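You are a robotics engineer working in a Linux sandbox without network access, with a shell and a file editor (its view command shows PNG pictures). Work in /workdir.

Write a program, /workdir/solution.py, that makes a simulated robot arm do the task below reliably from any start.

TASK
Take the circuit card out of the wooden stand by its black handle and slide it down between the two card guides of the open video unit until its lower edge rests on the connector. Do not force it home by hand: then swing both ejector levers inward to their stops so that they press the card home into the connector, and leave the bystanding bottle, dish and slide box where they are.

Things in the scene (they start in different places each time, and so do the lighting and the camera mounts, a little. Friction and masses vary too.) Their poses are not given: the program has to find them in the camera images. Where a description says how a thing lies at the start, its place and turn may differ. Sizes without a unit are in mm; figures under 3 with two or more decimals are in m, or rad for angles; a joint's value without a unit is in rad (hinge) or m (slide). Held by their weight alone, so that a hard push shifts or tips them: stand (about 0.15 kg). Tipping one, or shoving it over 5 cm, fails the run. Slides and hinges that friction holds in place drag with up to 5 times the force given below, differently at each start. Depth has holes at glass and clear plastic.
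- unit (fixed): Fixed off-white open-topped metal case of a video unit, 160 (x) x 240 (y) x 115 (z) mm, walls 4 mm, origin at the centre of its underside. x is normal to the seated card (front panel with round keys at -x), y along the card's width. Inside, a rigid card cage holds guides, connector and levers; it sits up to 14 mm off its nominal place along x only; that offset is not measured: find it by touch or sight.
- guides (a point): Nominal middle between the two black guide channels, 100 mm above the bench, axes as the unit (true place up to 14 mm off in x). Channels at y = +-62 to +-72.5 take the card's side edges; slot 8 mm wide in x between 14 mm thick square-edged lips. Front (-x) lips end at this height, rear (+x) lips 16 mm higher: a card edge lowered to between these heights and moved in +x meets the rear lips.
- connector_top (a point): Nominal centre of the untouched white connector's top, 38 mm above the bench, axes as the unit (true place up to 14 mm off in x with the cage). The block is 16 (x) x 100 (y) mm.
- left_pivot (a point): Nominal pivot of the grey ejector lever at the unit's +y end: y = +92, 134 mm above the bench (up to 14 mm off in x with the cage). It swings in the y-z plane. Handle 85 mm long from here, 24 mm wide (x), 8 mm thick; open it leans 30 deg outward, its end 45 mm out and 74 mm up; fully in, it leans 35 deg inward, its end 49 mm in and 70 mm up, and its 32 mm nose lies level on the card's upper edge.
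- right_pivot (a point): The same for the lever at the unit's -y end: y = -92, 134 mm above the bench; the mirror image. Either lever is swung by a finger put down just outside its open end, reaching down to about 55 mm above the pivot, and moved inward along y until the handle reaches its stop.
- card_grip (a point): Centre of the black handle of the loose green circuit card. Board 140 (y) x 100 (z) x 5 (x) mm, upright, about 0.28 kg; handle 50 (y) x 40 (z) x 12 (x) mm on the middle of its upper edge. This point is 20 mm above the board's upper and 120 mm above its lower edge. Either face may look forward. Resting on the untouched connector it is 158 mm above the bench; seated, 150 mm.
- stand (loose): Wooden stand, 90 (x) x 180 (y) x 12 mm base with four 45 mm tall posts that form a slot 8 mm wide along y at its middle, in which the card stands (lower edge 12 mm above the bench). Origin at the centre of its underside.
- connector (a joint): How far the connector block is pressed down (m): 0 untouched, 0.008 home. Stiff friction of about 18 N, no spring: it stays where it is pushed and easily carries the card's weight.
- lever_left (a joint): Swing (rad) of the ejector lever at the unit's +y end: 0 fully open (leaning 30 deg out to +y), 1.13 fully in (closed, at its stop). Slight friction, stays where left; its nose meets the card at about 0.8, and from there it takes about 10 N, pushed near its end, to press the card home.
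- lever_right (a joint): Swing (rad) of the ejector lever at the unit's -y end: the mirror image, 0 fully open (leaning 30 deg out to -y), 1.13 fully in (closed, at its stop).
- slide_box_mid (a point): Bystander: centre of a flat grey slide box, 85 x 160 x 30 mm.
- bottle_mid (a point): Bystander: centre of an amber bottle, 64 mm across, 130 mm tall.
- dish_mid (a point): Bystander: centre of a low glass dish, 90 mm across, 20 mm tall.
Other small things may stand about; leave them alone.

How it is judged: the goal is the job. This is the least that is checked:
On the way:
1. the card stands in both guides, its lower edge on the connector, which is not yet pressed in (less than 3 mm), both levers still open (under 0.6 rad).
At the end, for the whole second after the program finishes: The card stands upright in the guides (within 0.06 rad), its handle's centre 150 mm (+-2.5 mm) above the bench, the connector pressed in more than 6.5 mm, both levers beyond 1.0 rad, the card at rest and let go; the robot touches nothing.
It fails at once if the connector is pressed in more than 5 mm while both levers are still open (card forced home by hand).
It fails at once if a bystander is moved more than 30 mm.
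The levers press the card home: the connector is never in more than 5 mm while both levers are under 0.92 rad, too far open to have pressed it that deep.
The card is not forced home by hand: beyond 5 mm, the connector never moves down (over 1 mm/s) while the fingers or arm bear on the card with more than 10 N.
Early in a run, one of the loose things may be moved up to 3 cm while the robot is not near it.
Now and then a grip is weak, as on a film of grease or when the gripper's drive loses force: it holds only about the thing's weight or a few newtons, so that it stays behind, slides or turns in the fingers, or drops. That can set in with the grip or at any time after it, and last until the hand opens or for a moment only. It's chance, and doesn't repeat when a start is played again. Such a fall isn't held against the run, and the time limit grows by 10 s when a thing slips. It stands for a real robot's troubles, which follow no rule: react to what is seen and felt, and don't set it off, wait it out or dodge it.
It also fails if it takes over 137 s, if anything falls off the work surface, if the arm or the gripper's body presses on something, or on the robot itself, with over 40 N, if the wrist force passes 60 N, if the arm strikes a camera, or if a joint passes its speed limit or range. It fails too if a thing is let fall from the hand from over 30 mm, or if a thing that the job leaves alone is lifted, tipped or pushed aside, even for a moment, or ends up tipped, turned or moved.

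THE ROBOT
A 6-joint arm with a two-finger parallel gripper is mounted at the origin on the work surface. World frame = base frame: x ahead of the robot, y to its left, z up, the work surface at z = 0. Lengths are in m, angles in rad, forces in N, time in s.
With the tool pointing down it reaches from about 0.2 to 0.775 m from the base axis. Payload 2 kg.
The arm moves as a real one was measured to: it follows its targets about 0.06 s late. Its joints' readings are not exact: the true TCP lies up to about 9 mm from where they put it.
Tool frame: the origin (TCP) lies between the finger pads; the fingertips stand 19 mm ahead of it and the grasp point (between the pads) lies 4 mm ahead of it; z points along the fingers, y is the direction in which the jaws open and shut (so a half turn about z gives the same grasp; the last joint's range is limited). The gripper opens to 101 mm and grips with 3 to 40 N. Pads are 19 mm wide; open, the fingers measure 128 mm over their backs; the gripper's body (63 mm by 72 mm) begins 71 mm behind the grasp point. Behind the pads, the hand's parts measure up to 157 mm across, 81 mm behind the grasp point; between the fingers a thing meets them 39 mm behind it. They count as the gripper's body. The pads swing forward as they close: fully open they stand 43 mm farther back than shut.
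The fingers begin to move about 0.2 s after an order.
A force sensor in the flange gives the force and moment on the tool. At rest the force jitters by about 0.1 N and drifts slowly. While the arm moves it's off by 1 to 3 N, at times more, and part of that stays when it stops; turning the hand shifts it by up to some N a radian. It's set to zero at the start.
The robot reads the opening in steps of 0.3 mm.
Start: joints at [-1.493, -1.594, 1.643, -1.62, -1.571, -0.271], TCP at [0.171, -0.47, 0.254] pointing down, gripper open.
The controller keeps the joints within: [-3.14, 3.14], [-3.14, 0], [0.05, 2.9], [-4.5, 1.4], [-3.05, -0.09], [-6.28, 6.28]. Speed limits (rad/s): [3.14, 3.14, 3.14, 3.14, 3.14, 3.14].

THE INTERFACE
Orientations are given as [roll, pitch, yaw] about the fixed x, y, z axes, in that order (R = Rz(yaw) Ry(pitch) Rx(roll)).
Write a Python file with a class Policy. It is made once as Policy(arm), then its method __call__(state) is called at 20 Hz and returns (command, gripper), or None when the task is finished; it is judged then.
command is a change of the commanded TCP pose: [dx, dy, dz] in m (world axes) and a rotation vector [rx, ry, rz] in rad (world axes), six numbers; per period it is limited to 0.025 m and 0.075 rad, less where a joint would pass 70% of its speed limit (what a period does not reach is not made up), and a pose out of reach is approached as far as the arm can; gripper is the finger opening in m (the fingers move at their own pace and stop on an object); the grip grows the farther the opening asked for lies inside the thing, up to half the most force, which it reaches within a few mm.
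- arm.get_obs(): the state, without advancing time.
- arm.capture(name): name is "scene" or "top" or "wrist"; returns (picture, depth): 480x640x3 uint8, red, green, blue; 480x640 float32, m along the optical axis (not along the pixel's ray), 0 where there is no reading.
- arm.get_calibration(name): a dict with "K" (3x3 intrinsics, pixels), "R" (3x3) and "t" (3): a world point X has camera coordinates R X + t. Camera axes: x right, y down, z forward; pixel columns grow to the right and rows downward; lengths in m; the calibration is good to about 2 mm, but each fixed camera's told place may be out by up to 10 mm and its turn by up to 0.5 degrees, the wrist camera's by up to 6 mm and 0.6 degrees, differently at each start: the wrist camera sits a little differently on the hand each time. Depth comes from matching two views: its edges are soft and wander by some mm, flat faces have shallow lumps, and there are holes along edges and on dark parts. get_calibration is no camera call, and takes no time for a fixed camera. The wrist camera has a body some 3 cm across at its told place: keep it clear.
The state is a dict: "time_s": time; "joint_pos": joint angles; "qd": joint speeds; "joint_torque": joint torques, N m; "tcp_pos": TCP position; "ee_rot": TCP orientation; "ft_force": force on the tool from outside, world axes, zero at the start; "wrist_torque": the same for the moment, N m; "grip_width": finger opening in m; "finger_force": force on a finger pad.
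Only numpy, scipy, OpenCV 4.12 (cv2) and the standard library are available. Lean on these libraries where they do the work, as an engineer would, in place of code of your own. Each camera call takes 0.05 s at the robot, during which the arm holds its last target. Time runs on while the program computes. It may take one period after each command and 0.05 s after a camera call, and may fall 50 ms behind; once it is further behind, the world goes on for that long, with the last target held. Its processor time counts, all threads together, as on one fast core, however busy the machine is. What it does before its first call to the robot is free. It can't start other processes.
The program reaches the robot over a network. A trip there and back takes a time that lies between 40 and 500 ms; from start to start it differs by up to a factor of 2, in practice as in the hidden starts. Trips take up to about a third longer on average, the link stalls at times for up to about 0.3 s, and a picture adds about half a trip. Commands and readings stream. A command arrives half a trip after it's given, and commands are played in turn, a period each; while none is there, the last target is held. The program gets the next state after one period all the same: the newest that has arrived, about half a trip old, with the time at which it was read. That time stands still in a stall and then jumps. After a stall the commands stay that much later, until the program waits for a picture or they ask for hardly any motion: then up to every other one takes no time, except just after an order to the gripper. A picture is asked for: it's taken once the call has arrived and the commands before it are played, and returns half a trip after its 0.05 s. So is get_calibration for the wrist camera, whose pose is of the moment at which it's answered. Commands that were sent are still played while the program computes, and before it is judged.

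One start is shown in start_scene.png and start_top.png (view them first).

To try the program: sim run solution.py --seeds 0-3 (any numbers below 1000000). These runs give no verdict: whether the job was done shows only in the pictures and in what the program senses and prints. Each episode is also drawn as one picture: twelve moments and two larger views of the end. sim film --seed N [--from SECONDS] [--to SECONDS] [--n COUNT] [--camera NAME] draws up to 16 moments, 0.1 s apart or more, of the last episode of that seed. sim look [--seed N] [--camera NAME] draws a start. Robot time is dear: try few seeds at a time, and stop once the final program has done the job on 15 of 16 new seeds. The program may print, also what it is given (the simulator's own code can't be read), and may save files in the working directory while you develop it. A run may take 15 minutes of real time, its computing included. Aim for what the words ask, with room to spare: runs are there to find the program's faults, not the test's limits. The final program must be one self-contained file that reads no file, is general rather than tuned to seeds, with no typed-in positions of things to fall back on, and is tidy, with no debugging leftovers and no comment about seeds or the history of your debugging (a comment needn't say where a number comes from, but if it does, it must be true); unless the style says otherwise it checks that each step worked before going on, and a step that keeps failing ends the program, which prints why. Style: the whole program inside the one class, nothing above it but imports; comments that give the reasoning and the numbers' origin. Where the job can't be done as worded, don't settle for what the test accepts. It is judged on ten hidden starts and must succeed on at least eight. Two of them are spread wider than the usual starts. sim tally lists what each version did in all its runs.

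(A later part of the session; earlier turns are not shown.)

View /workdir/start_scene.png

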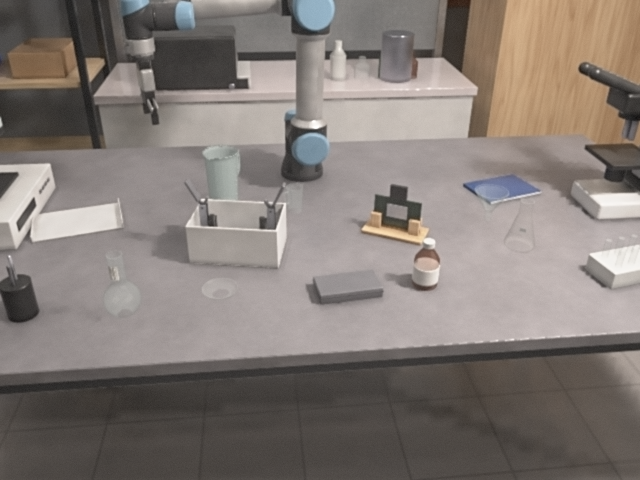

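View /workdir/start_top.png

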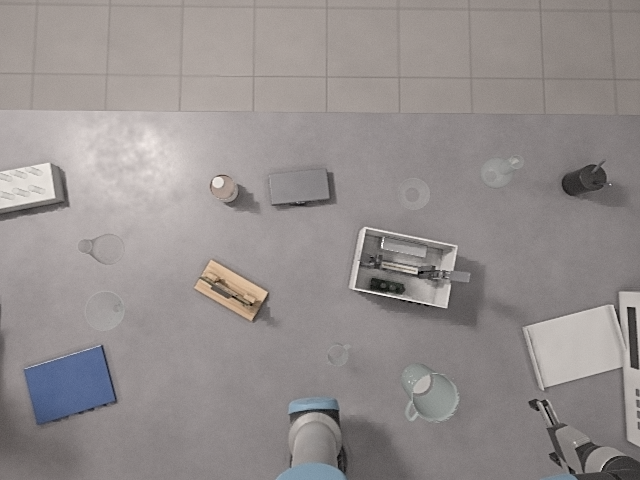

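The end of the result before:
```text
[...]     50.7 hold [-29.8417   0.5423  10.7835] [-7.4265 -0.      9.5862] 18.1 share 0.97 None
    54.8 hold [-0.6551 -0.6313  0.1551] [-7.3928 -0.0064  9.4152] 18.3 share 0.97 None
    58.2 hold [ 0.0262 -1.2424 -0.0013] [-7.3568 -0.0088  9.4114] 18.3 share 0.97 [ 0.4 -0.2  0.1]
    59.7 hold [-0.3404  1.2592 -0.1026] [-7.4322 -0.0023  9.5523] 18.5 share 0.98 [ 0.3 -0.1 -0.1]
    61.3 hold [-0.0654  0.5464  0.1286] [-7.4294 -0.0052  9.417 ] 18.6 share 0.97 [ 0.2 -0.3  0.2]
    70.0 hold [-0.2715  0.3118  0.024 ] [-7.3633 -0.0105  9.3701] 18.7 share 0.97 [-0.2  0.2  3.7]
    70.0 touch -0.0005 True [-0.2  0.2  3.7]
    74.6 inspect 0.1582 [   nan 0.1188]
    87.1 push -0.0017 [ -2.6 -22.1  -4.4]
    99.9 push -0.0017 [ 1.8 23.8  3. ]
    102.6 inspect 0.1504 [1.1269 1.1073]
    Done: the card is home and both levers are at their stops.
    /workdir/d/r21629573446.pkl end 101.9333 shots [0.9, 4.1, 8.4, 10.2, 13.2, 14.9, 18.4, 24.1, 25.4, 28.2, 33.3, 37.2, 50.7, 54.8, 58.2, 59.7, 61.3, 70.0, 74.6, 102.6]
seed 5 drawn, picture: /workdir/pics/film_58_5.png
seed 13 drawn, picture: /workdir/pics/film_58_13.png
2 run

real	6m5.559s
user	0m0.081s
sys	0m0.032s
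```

```bash
cd /workdir; md5sum solution.py; time sim run solution.py --seeds 100-107
```

```text
e3ffa5a9bd3b705ca2f941027f63796f  solution.py
seed 100: ran (72.61 s, 1.13 s of it while the program computed)
  peaks (forces smoothed over 0.04 s; joint_speed as a share of its limit): {'wrist_N': 29.75, 'joint_speed': 0.44}
  printed:
    Done: the card is home and both levers are at their stops.
seed 101: ran (61.4 s, 1.21 s of it while the program computed)
  peaks (forces smoothed over 0.04 s; joint_speed as a share of its limit): {'wrist_N': 23.4, 'joint_speed': 0.44}
  printed:
    Done: the card is home and both levers are at their stops.
seed 102: ran (69.23 s, 1.27 s of it while the program computed)
  peaks (forces smoothed over 0.04 s; joint_speed as a share of its limit): {'wrist_N': 25.21, 'joint_speed': 0.44}
  printed:
    Done: the card is home and both levers are at their stops.
seed 103: ran (72.78 s, 1.57 s of it while the program computed)
  peaks (forces smoothed over 0.04 s; joint_speed as a share of its limit): {'wrist_N': 25.52, 'joint_speed': 0.44}
  printed:
    Setback in loading the card: the card slid 20 mm in the fingers as it was lifted.
    Done: the card is home and both levers are at their stops.
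seed 104: ran (64.54 s, 1.25 s of it while the program computed)
  peaks (forces smoothed over 0.04 s; joint_speed as a share of its limit): {'wrist_N': 24.15, 'joint_speed': 0.44}
  printed:
    Done: the card is home and both levers are at their stops.
seed 105: ran (72.32 s, 1.16 s of it while the program computed)
  peaks (forces smoothed over 0.04 s; joint_speed as a share of its limit): {'wrist_N': 27.24, 'joint_speed': 0.44}
  printed:
    Done: the card is home and both levers are at their stops.
seed 106: ran (68.17 s, 1.05 s of it while the program computed)
  peaks (forces smoothed over 0.04 s; joint_speed as a share of its limit): {'wrist_N': 25.88, 'joint_speed': 0.44}
  printed:
    Done: the card is home and both levers are at their stops.
seed 107: ran (70.31 s, 1.24 s of it while the program computed)
  peaks (forces smoothed over 0.04 s; joint_speed as a share of its limit): {'wrist_N': 24.58, 'joint_speed': 0.45}
  printed:
    Done: the card is home and both levers are at their stops.
seed 100 drawn, picture: /workdir/pics/film_66_100.png
seed 101 drawn, picture: /workdir/pics/film_66_101.png
seed 102 drawn, picture: /workdir/pics/film_66_102.png
seed 103 drawn, picture: /workdir/pics/film_66_103.png
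seed 104 drawn, picture: /workdir/pics/film_66_104.png
seed 105 drawn, picture: /workdir/pics/film_66_105.png
seed 106 drawn, picture: /workdir/pics/film_66_106.png
seed 107 drawn, picture: /workdir/pics/film_66_107.png
8 run

real	8m1.708s
user	0m0.068s
sys	0m0.057s
```

```bash
cd /workdir; time sim run solution.py --seeds 108-115; python3 -c "
import cv2,numpy as np,glob
for name,ss in (('m.png',range(100,108)),('m2.png',range(108,116))):
  r=[]
  for s in ss:
    im=cv2.imread(glob.glob(f'pics/film_*_{s}.png')[0])
    a=cv2.resize(im[70:170,50:250],None,fx=2,fy=2);b=cv2.resize(im[520:620,950:1150],None,fx=2,fy=2)
    r.append(np.hstack([np.vstack([a,b]),im[675:1075,150:500]]))
  cv2.imwrite(name,np.vstack([np.hstack(r[i:i+2]) for i in range(0,8,2)]))"
```

View /workdir/m.png

View /workdir/m2.png

```text
seed 108: ran (64.61 s, 1.11 s of it while the program computed)
  peaks (forces smoothed over 0.04 s; joint_speed as a share of its limit): {'wrist_N': 29.04, 'joint_speed': 0.44}
  printed:
    Done: the card is home and both levers are at their stops.
seed 109: ran (76.63 s, 1.29 s of it while the program computed)
  peaks (forces smoothed over 0.04 s; joint_speed as a share of its limit): {'wrist_N': 26.12, 'joint_speed': 0.44}
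  printed:
    Setback in loading the card: the card slid 20 mm in the fingers as it was lifted.
    Done: the card is home and both levers are at their stops.
seed 110: ran (60.27 s, 1.27 s of it while the program computed)
  peaks (forces smoothed over 0.04 s; joint_speed as a share of its limit): {'wrist_N': 27.03, 'joint_speed': 0.44}
  printed:
    Done: the card is home and both levers are at their stops.
seed 111: ran (63.01 s, 1.17 s of it while the program computed)
  peaks (forces smoothed over 0.04 s; joint_speed as a share of its limit): {'wrist_N': 24.23, 'joint_speed': 0.44}
  printed:
    Done: the card is home and both levers are at their stops.
seed 112: ran (74.67 s, 1.15 s of it while the program computed)
  peaks (forces smoothed over 0.04 s; joint_speed as a share of its limit): {'wrist_N': 30.88, 'joint_speed': 0.45}
  printed:
    Done: the card is home and both levers are at their stops.
seed 113: ran (74.06 s, 1.15 s of it while the program computed)
  peaks (forces smoothed over 0.04 s; joint_speed as a share of its limit): {'wrist_N': 23.84, 'joint_speed': 0.44}
  printed:
    Done: the card is home and both levers are at their stops.
seed 114: ran (69.81 s, 1.2 s of it while the program computed)
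  peaks (forces smoothed over 0.04 s; joint_speed as a share of its limit): {'wrist_N': 31.29, 'joint_speed': 0.44}
  printed:
    Done: the card is home and both levers are at their stops.
seed 115: ran (60.69 s, 1.24 s of it while the program computed)
  peaks (forces smoothed over 0.04 s; joint_speed as a share of its limit): {'wrist_N': 32.43, 'joint_speed': 0.44}
  printed:
    Done: the card is home and both levers are at their stops.
seed 108 drawn, picture: /workdir/pics/film_74_108.png
seed 109 drawn, picture: /workdir/pics/film_74_109.png
seed 110 drawn, picture: /workdir/pics/film_74_110.png
seed 111 drawn, picture: /workdir/pics/film_74_111.png
seed 112 drawn, picture: /workdir/pics/film_74_112.png
seed 113 drawn, picture: /workdir/pics/film_74_113.png
seed 114 drawn, picture: /workdir/pics/film_74_114.png
seed 115 drawn, picture: /workdir/pics/film_74_115.png
8 run

real	7m15.557s
user	0m0.078s
sys	0m0.036s
```

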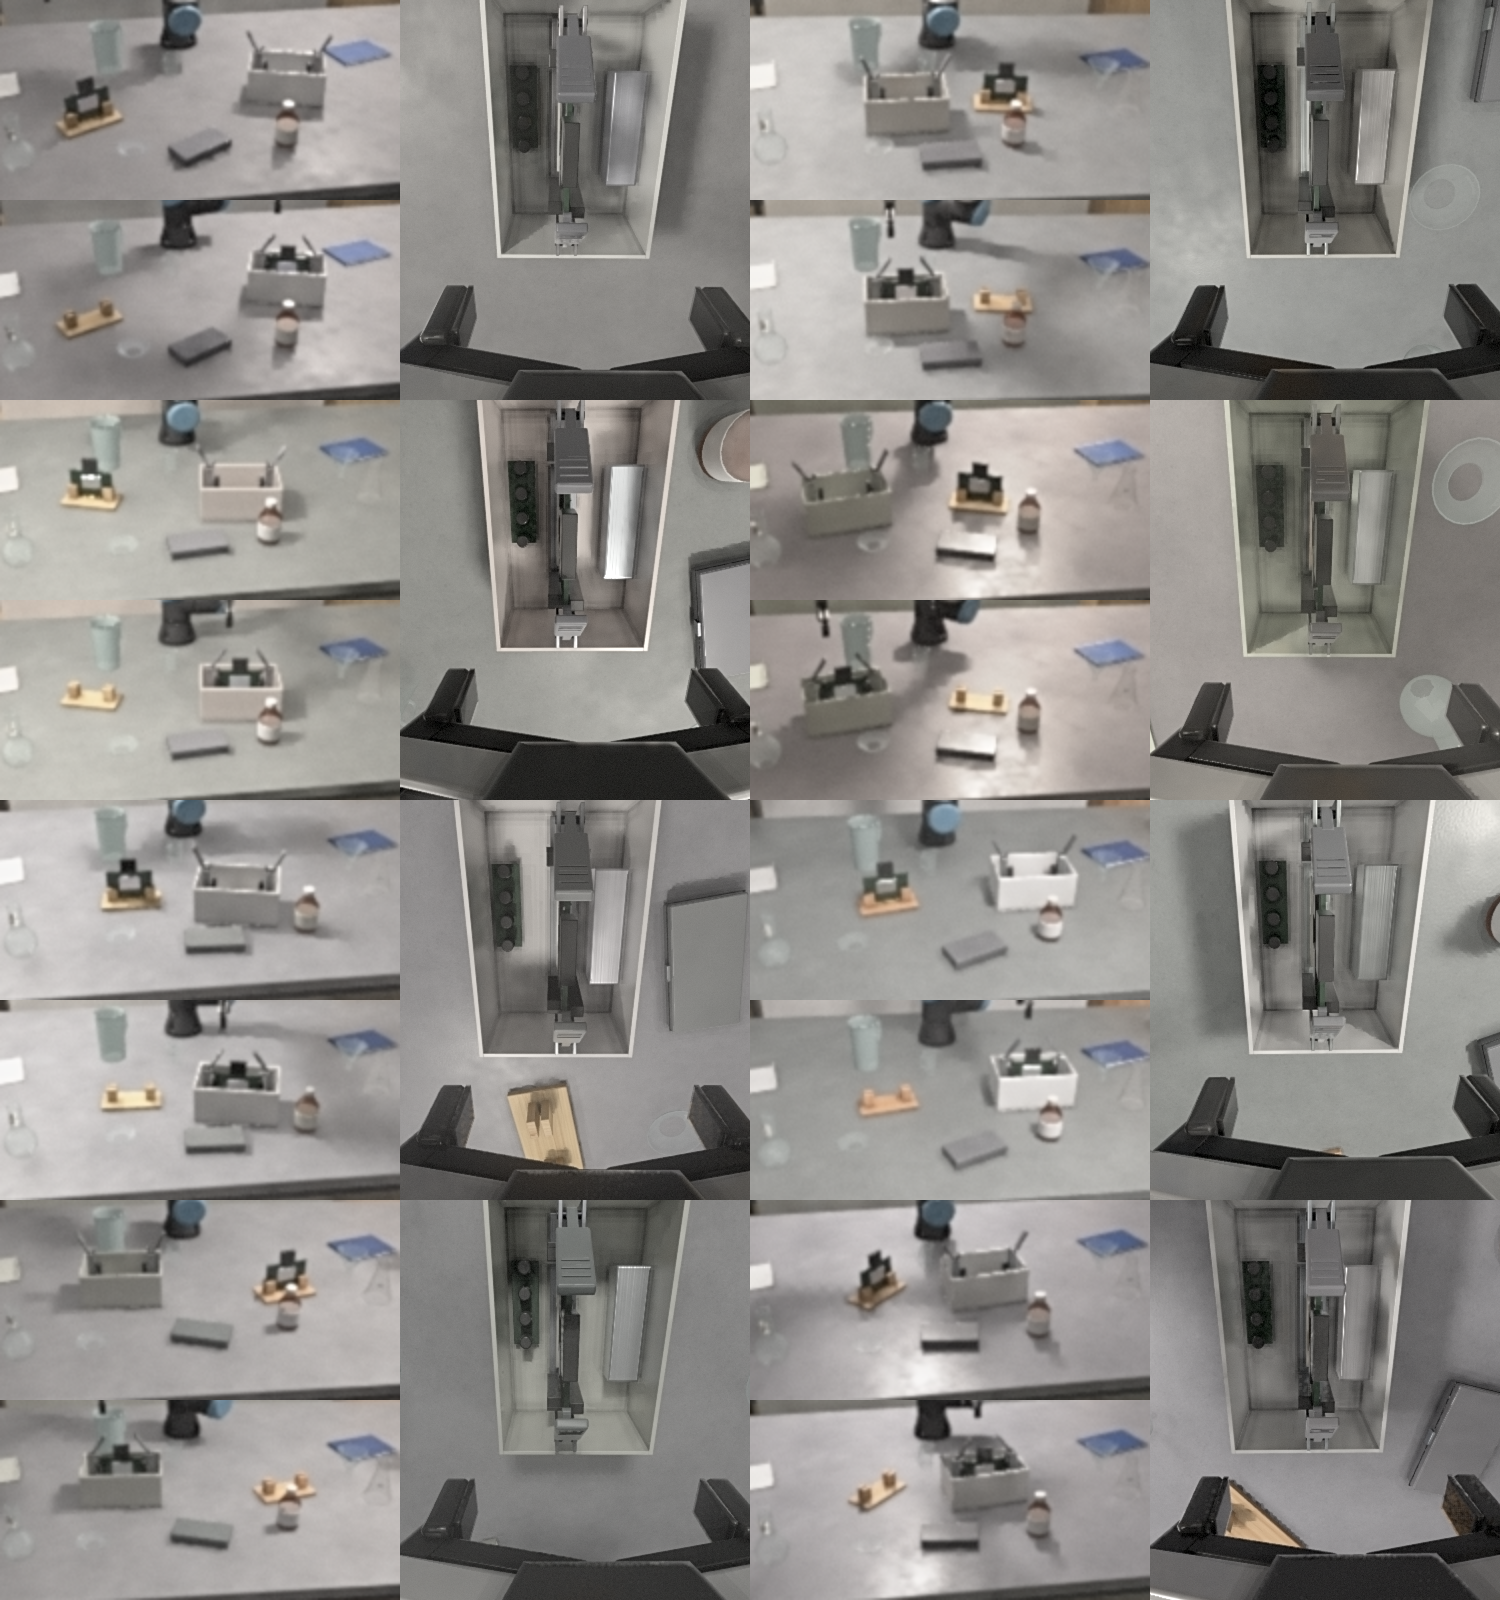

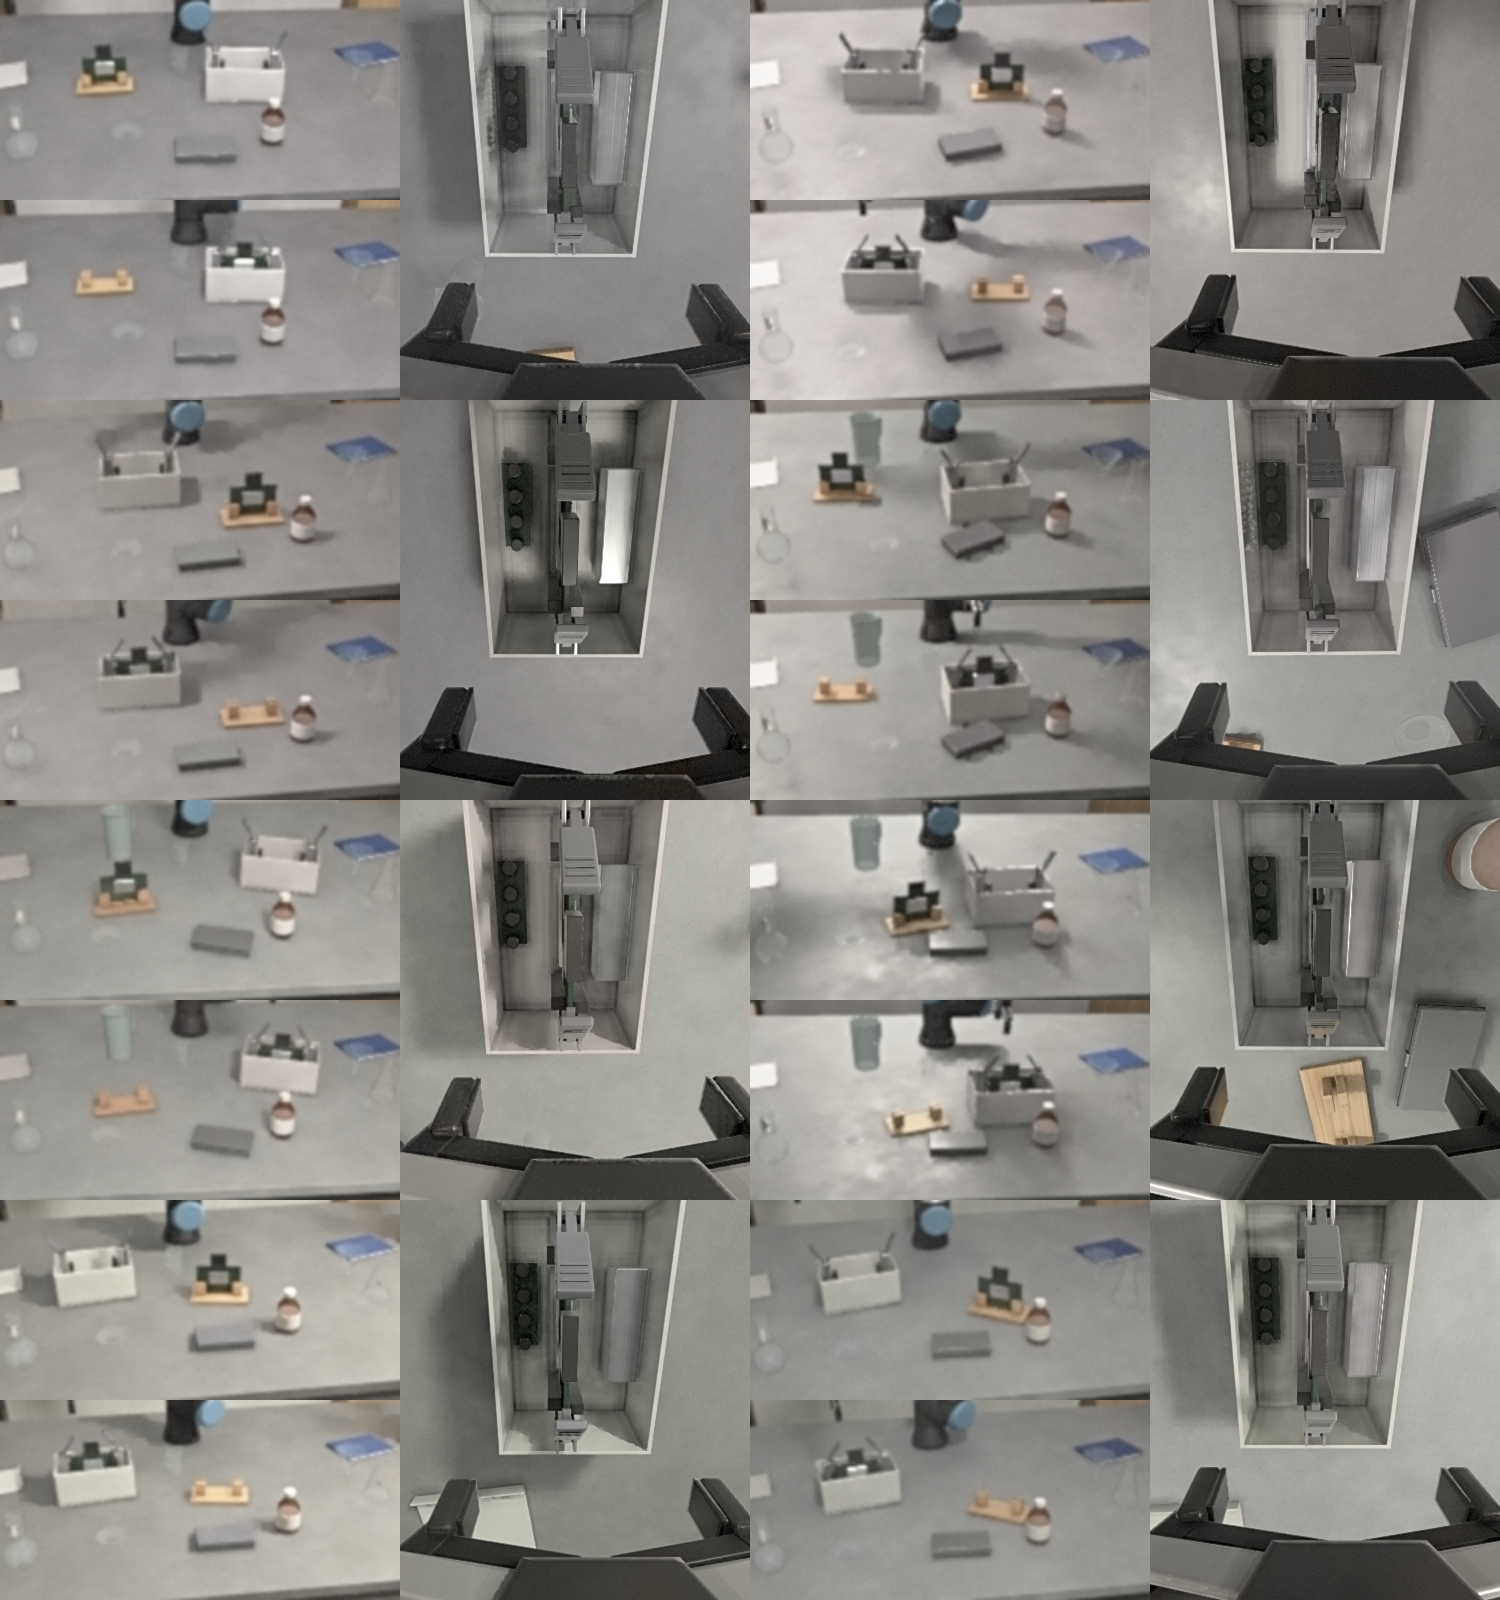

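```bash
cd /workdir; sim tally | tail -40; md5sum solution.py; grep -n -i -E 'seed|debug|pickle|open\(' solution.py; sed -n '/-- motion/,/-- overhead/p' solution.py | head -130
```

```text
versions 1-6: 22 runs
version 7, dev.py: 4 runs, on seeds 6,13-15; peak wrist force 6 N, highest fall 0 mm, largest shift of a thing to be left alone 0 mm
version 8, dev.py: 4 runs, on seeds 1,4,8,10; peak wrist force 44 N, highest fall 206 mm, largest shift of a thing to be left alone 7 mm
version 9, dev.py: 3 runs, on seeds 1,8,10; peak wrist force 31 N, highest fall 188 mm, largest shift of a thing to be left alone 7 mm
version 10, dev.py: 3 runs, on seeds 1,8,10; peak wrist force 30 N, highest fall 204 mm, largest shift of a thing to be left alone 4 mm
version 11, dev.py: 4 runs, on seeds 2-3,7,12; peak wrist force 29 N, highest fall 60 mm, largest shift of a thing to be left alone 0 mm
version 12, dev.py: 4 runs, on seeds 3,13,15-16; peak wrist force 5 N, highest fall 0 mm, largest shift of a thing to be left alone 0 mm
version 13, dev.py: 4 runs, on seeds 13,17-19; peak wrist force 6 N, highest fall 0 mm, largest shift of a thing to be left alone 0 mm
version 14, dev.py: 3 runs, on seeds 4-5,8; peak wrist force 36 N, highest fall 186 mm, largest shift of a thing to be left alone 0 mm
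version 15, dev.py: 3 runs, on seeds 4-5,13; peak wrist force 6 N, highest fall 205 mm, largest shift of a thing to be left alone 14 mm
version 16, dev.py: 2 runs, on seeds 5,13; peak wrist force 46 N, highest fall 189 mm, largest shift of a thing to be left alone 5 mm
version 17, dev.py: 2 runs, on seeds 5,13; peak wrist force 26 N, highest fall 206 mm, largest shift of a thing to be left alone 21 mm
version 18, solution.py as it stands: 16 runs, on seeds 100-115; peak wrist force 32 N, highest fall 0 mm, largest shift of a thing to be left alone 1 mm
e3ffa5a9bd3b705ca2f941027f63796f  solution.py
    # ---------------------------------------------------------------- motion

    @staticmethod
    def frame(x=0.0, y=0.0, z=0.0, yaw=0.0):
        return RigidTransform.from_components([x, y, z], Rotation.from_euler("z", yaw))

    @staticmethod
    def offset(v):
        """Pose from three shifts and a rotation vector."""
        return RigidTransform.from_components(v[:3], Rotation.from_rotvec(v[3:]))

    def upright(self, pose, z):
        """The pose set plumb at height z. A half turn changes nothing, so yaw stays within +-90."""
        along = pose.rotation.apply([0, 1, 0])
        yaw = np.arctan2(along[1], along[0]) % np.pi - np.pi / 2
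        return self.frame(*pose.translation[:2], z, yaw)

    @staticmethod
    def told_pose(state):
        return np.array(state["tcp_pos"]), Rotation.from_euler("xyz", state["ee_rot"])

    def levelled(self, pos, rot):
        return RigidTransform.from_components(pos - [0, 0, self.rise], self.tilt * rot)

    def target(self):
        return self.levelled(self.pos, self.rot)

    def load(self):
        return np.asarray(self.state["ft_force"]) - self.tare

    def command(self, pos, rot):
        step = np.r_[pos - self.pos, (rot * self.rot.inv()).as_rotvec()]
        self.pos, self.rot = pos, rot
        return step

    def glide(self, shift, turn=(0, 0, 0), speed=0.35):
        """Shifts and turns the TCP, easing in and out."""
        pos, rot, shift, turn = self.pos, self.rot, np.array(shift), np.array(turn)
        way, angle = np.linalg.norm(shift), np.linalg.norm(turn)
        # The ease peaks at 1.5 way / time and 6 way / time^2. Turning stays under the command
        # limit of 1.5 rad/s, and 1 m/s^2 adds only a tenth to the weight that the pads carry.
        time = max(1.5 * way / speed, np.sqrt(6 * way / 1.0), 1.5 * angle / 1.4, np.sqrt(6 * angle / 4.0))
        for u in self.ease(time):
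            yield self.command(pos + u * shift, Rotation.from_rotvec(u * turn) * rot)

    def ease(self, seconds):
        """Shares of a motion, one per period, that start and end at rest."""
        periods = max(1, int(np.ceil(seconds / self.DT)))
        u = np.arange(1, periods + 1) / periods
        return u * u * (3 - 2 * u)

    def move(self, tool, speed=0.35):
        turn = (self.tilt.inv() * tool.rotation * self.rot.inv()).as_rotvec()
        yield from self.glide(tool.translation + [0, 0, self.rise] - self.pos, turn, speed)

    def hover(self, place, y, z, speed=0.35):
        yield from self.move(place * self.frame(0, y, z) * self.DOWN, speed)

    def lift_to(self, z):
        yield from self.glide([0, 0, max(0, z + self.rise - self.pos[2])], speed=0.3)

    def carry(self, x, y, z, speed, limit=None):
        """Takes the middle of the card's lower edge to a point of the cage, x towards the rear.

        Gives up, returning False, once more than `limit` N push up on the card. Motion alone
        upsets the reading by about 3 N.
        """
        # Either face may look forward: take the one that needs less turning.
        tools = [self.cage * self.frame(self.rear * x, y, z + self.EDGE, yaw) * self.held.inv() for yaw in (0, np.pi)]
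        for step in self.move(min(tools, key=lambda tool: (tool.rotation * self.rot.inv()).magnitude()), speed):
            yield step
            self.check_not_empty()
            if limit and self.load()[2] > limit:
                yield from self.glide([0, 0, self.state["tcp_pos"][2] + 0.002 - self.pos[2]])
                return False
        return True

    def check_not_empty(self):
        if self.state["grip_width"] < 0.008:    # the handle is 12 mm thick
            raise self.Setback("the card left the fingers")

    def push(self, direction, goal, force, speed):
        """Pushes to a standstill with about this force; returns how far short of the goal.

        The readings are too late to stop on. But the arm yields by about 1 mm per 9 N sideways,
        so a target that leads the last reported position by a set length bounds the force.
        """
        yield from self.settle()
        best, since = np.inf, self.state["time_s"]
        while True:
            short = (goal - self.state["tcp_pos"]) @ direction
            lead = (self.pos - self.state["tcp_pos"]) @ direction
            load = np.linalg.norm(self.load())
            if short < best - 0.001:    # a slower creep counts as a standstill
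                best, since = short, self.state["time_s"]
            # Without load, a pause may be the link's: it is given longer than any round trip.
            if load > force or self.state["time_s"] - since > (0.7 if load > 0.7 * force else 2.0):
                return short
            # If nothing stops the push, it ends 8 mm past the goal.
            step = np.clip(min(force / 9000, short + 0.008) - lead, 0, speed * self.DT)
            yield self.command(self.pos + step * direction, self.rot)

    def hold(self, seconds):
        for _ in range(round(seconds / self.DT)):
            yield np.zeros(6)

    def settle(self):
        """Waits until all commands are played: only then is this call to the arm answered."""
        yield from self.hold(0.15)
        self.arm.get_calibration("wrist")
        self.state = self.arm.get_obs()

    def fingers(self, opening):
        """Orders an opening and waits until the fingers have reached it, or grip, or stand still."""
        self.grip = opening
        yield from self.hold(0.4)
        last = np.inf
        for _ in range(8):
            yield from self.settle()
            width = self.state["grip_width"]
            gripping = opening < width and self.state["finger_force"] > 10
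            if gripping or abs(width - opening) < 0.001 or width == last:
                return
            last = width

    def close_on(self, thickness):
        yield from self.fingers(self.SHUT)
        if abs(self.state["grip_width"] - thickness) > 0.004:
            raise self.Setback(f"the fingers closed to {1e3 * self.state['grip_width']:.0f} mm, not on the handle")
```

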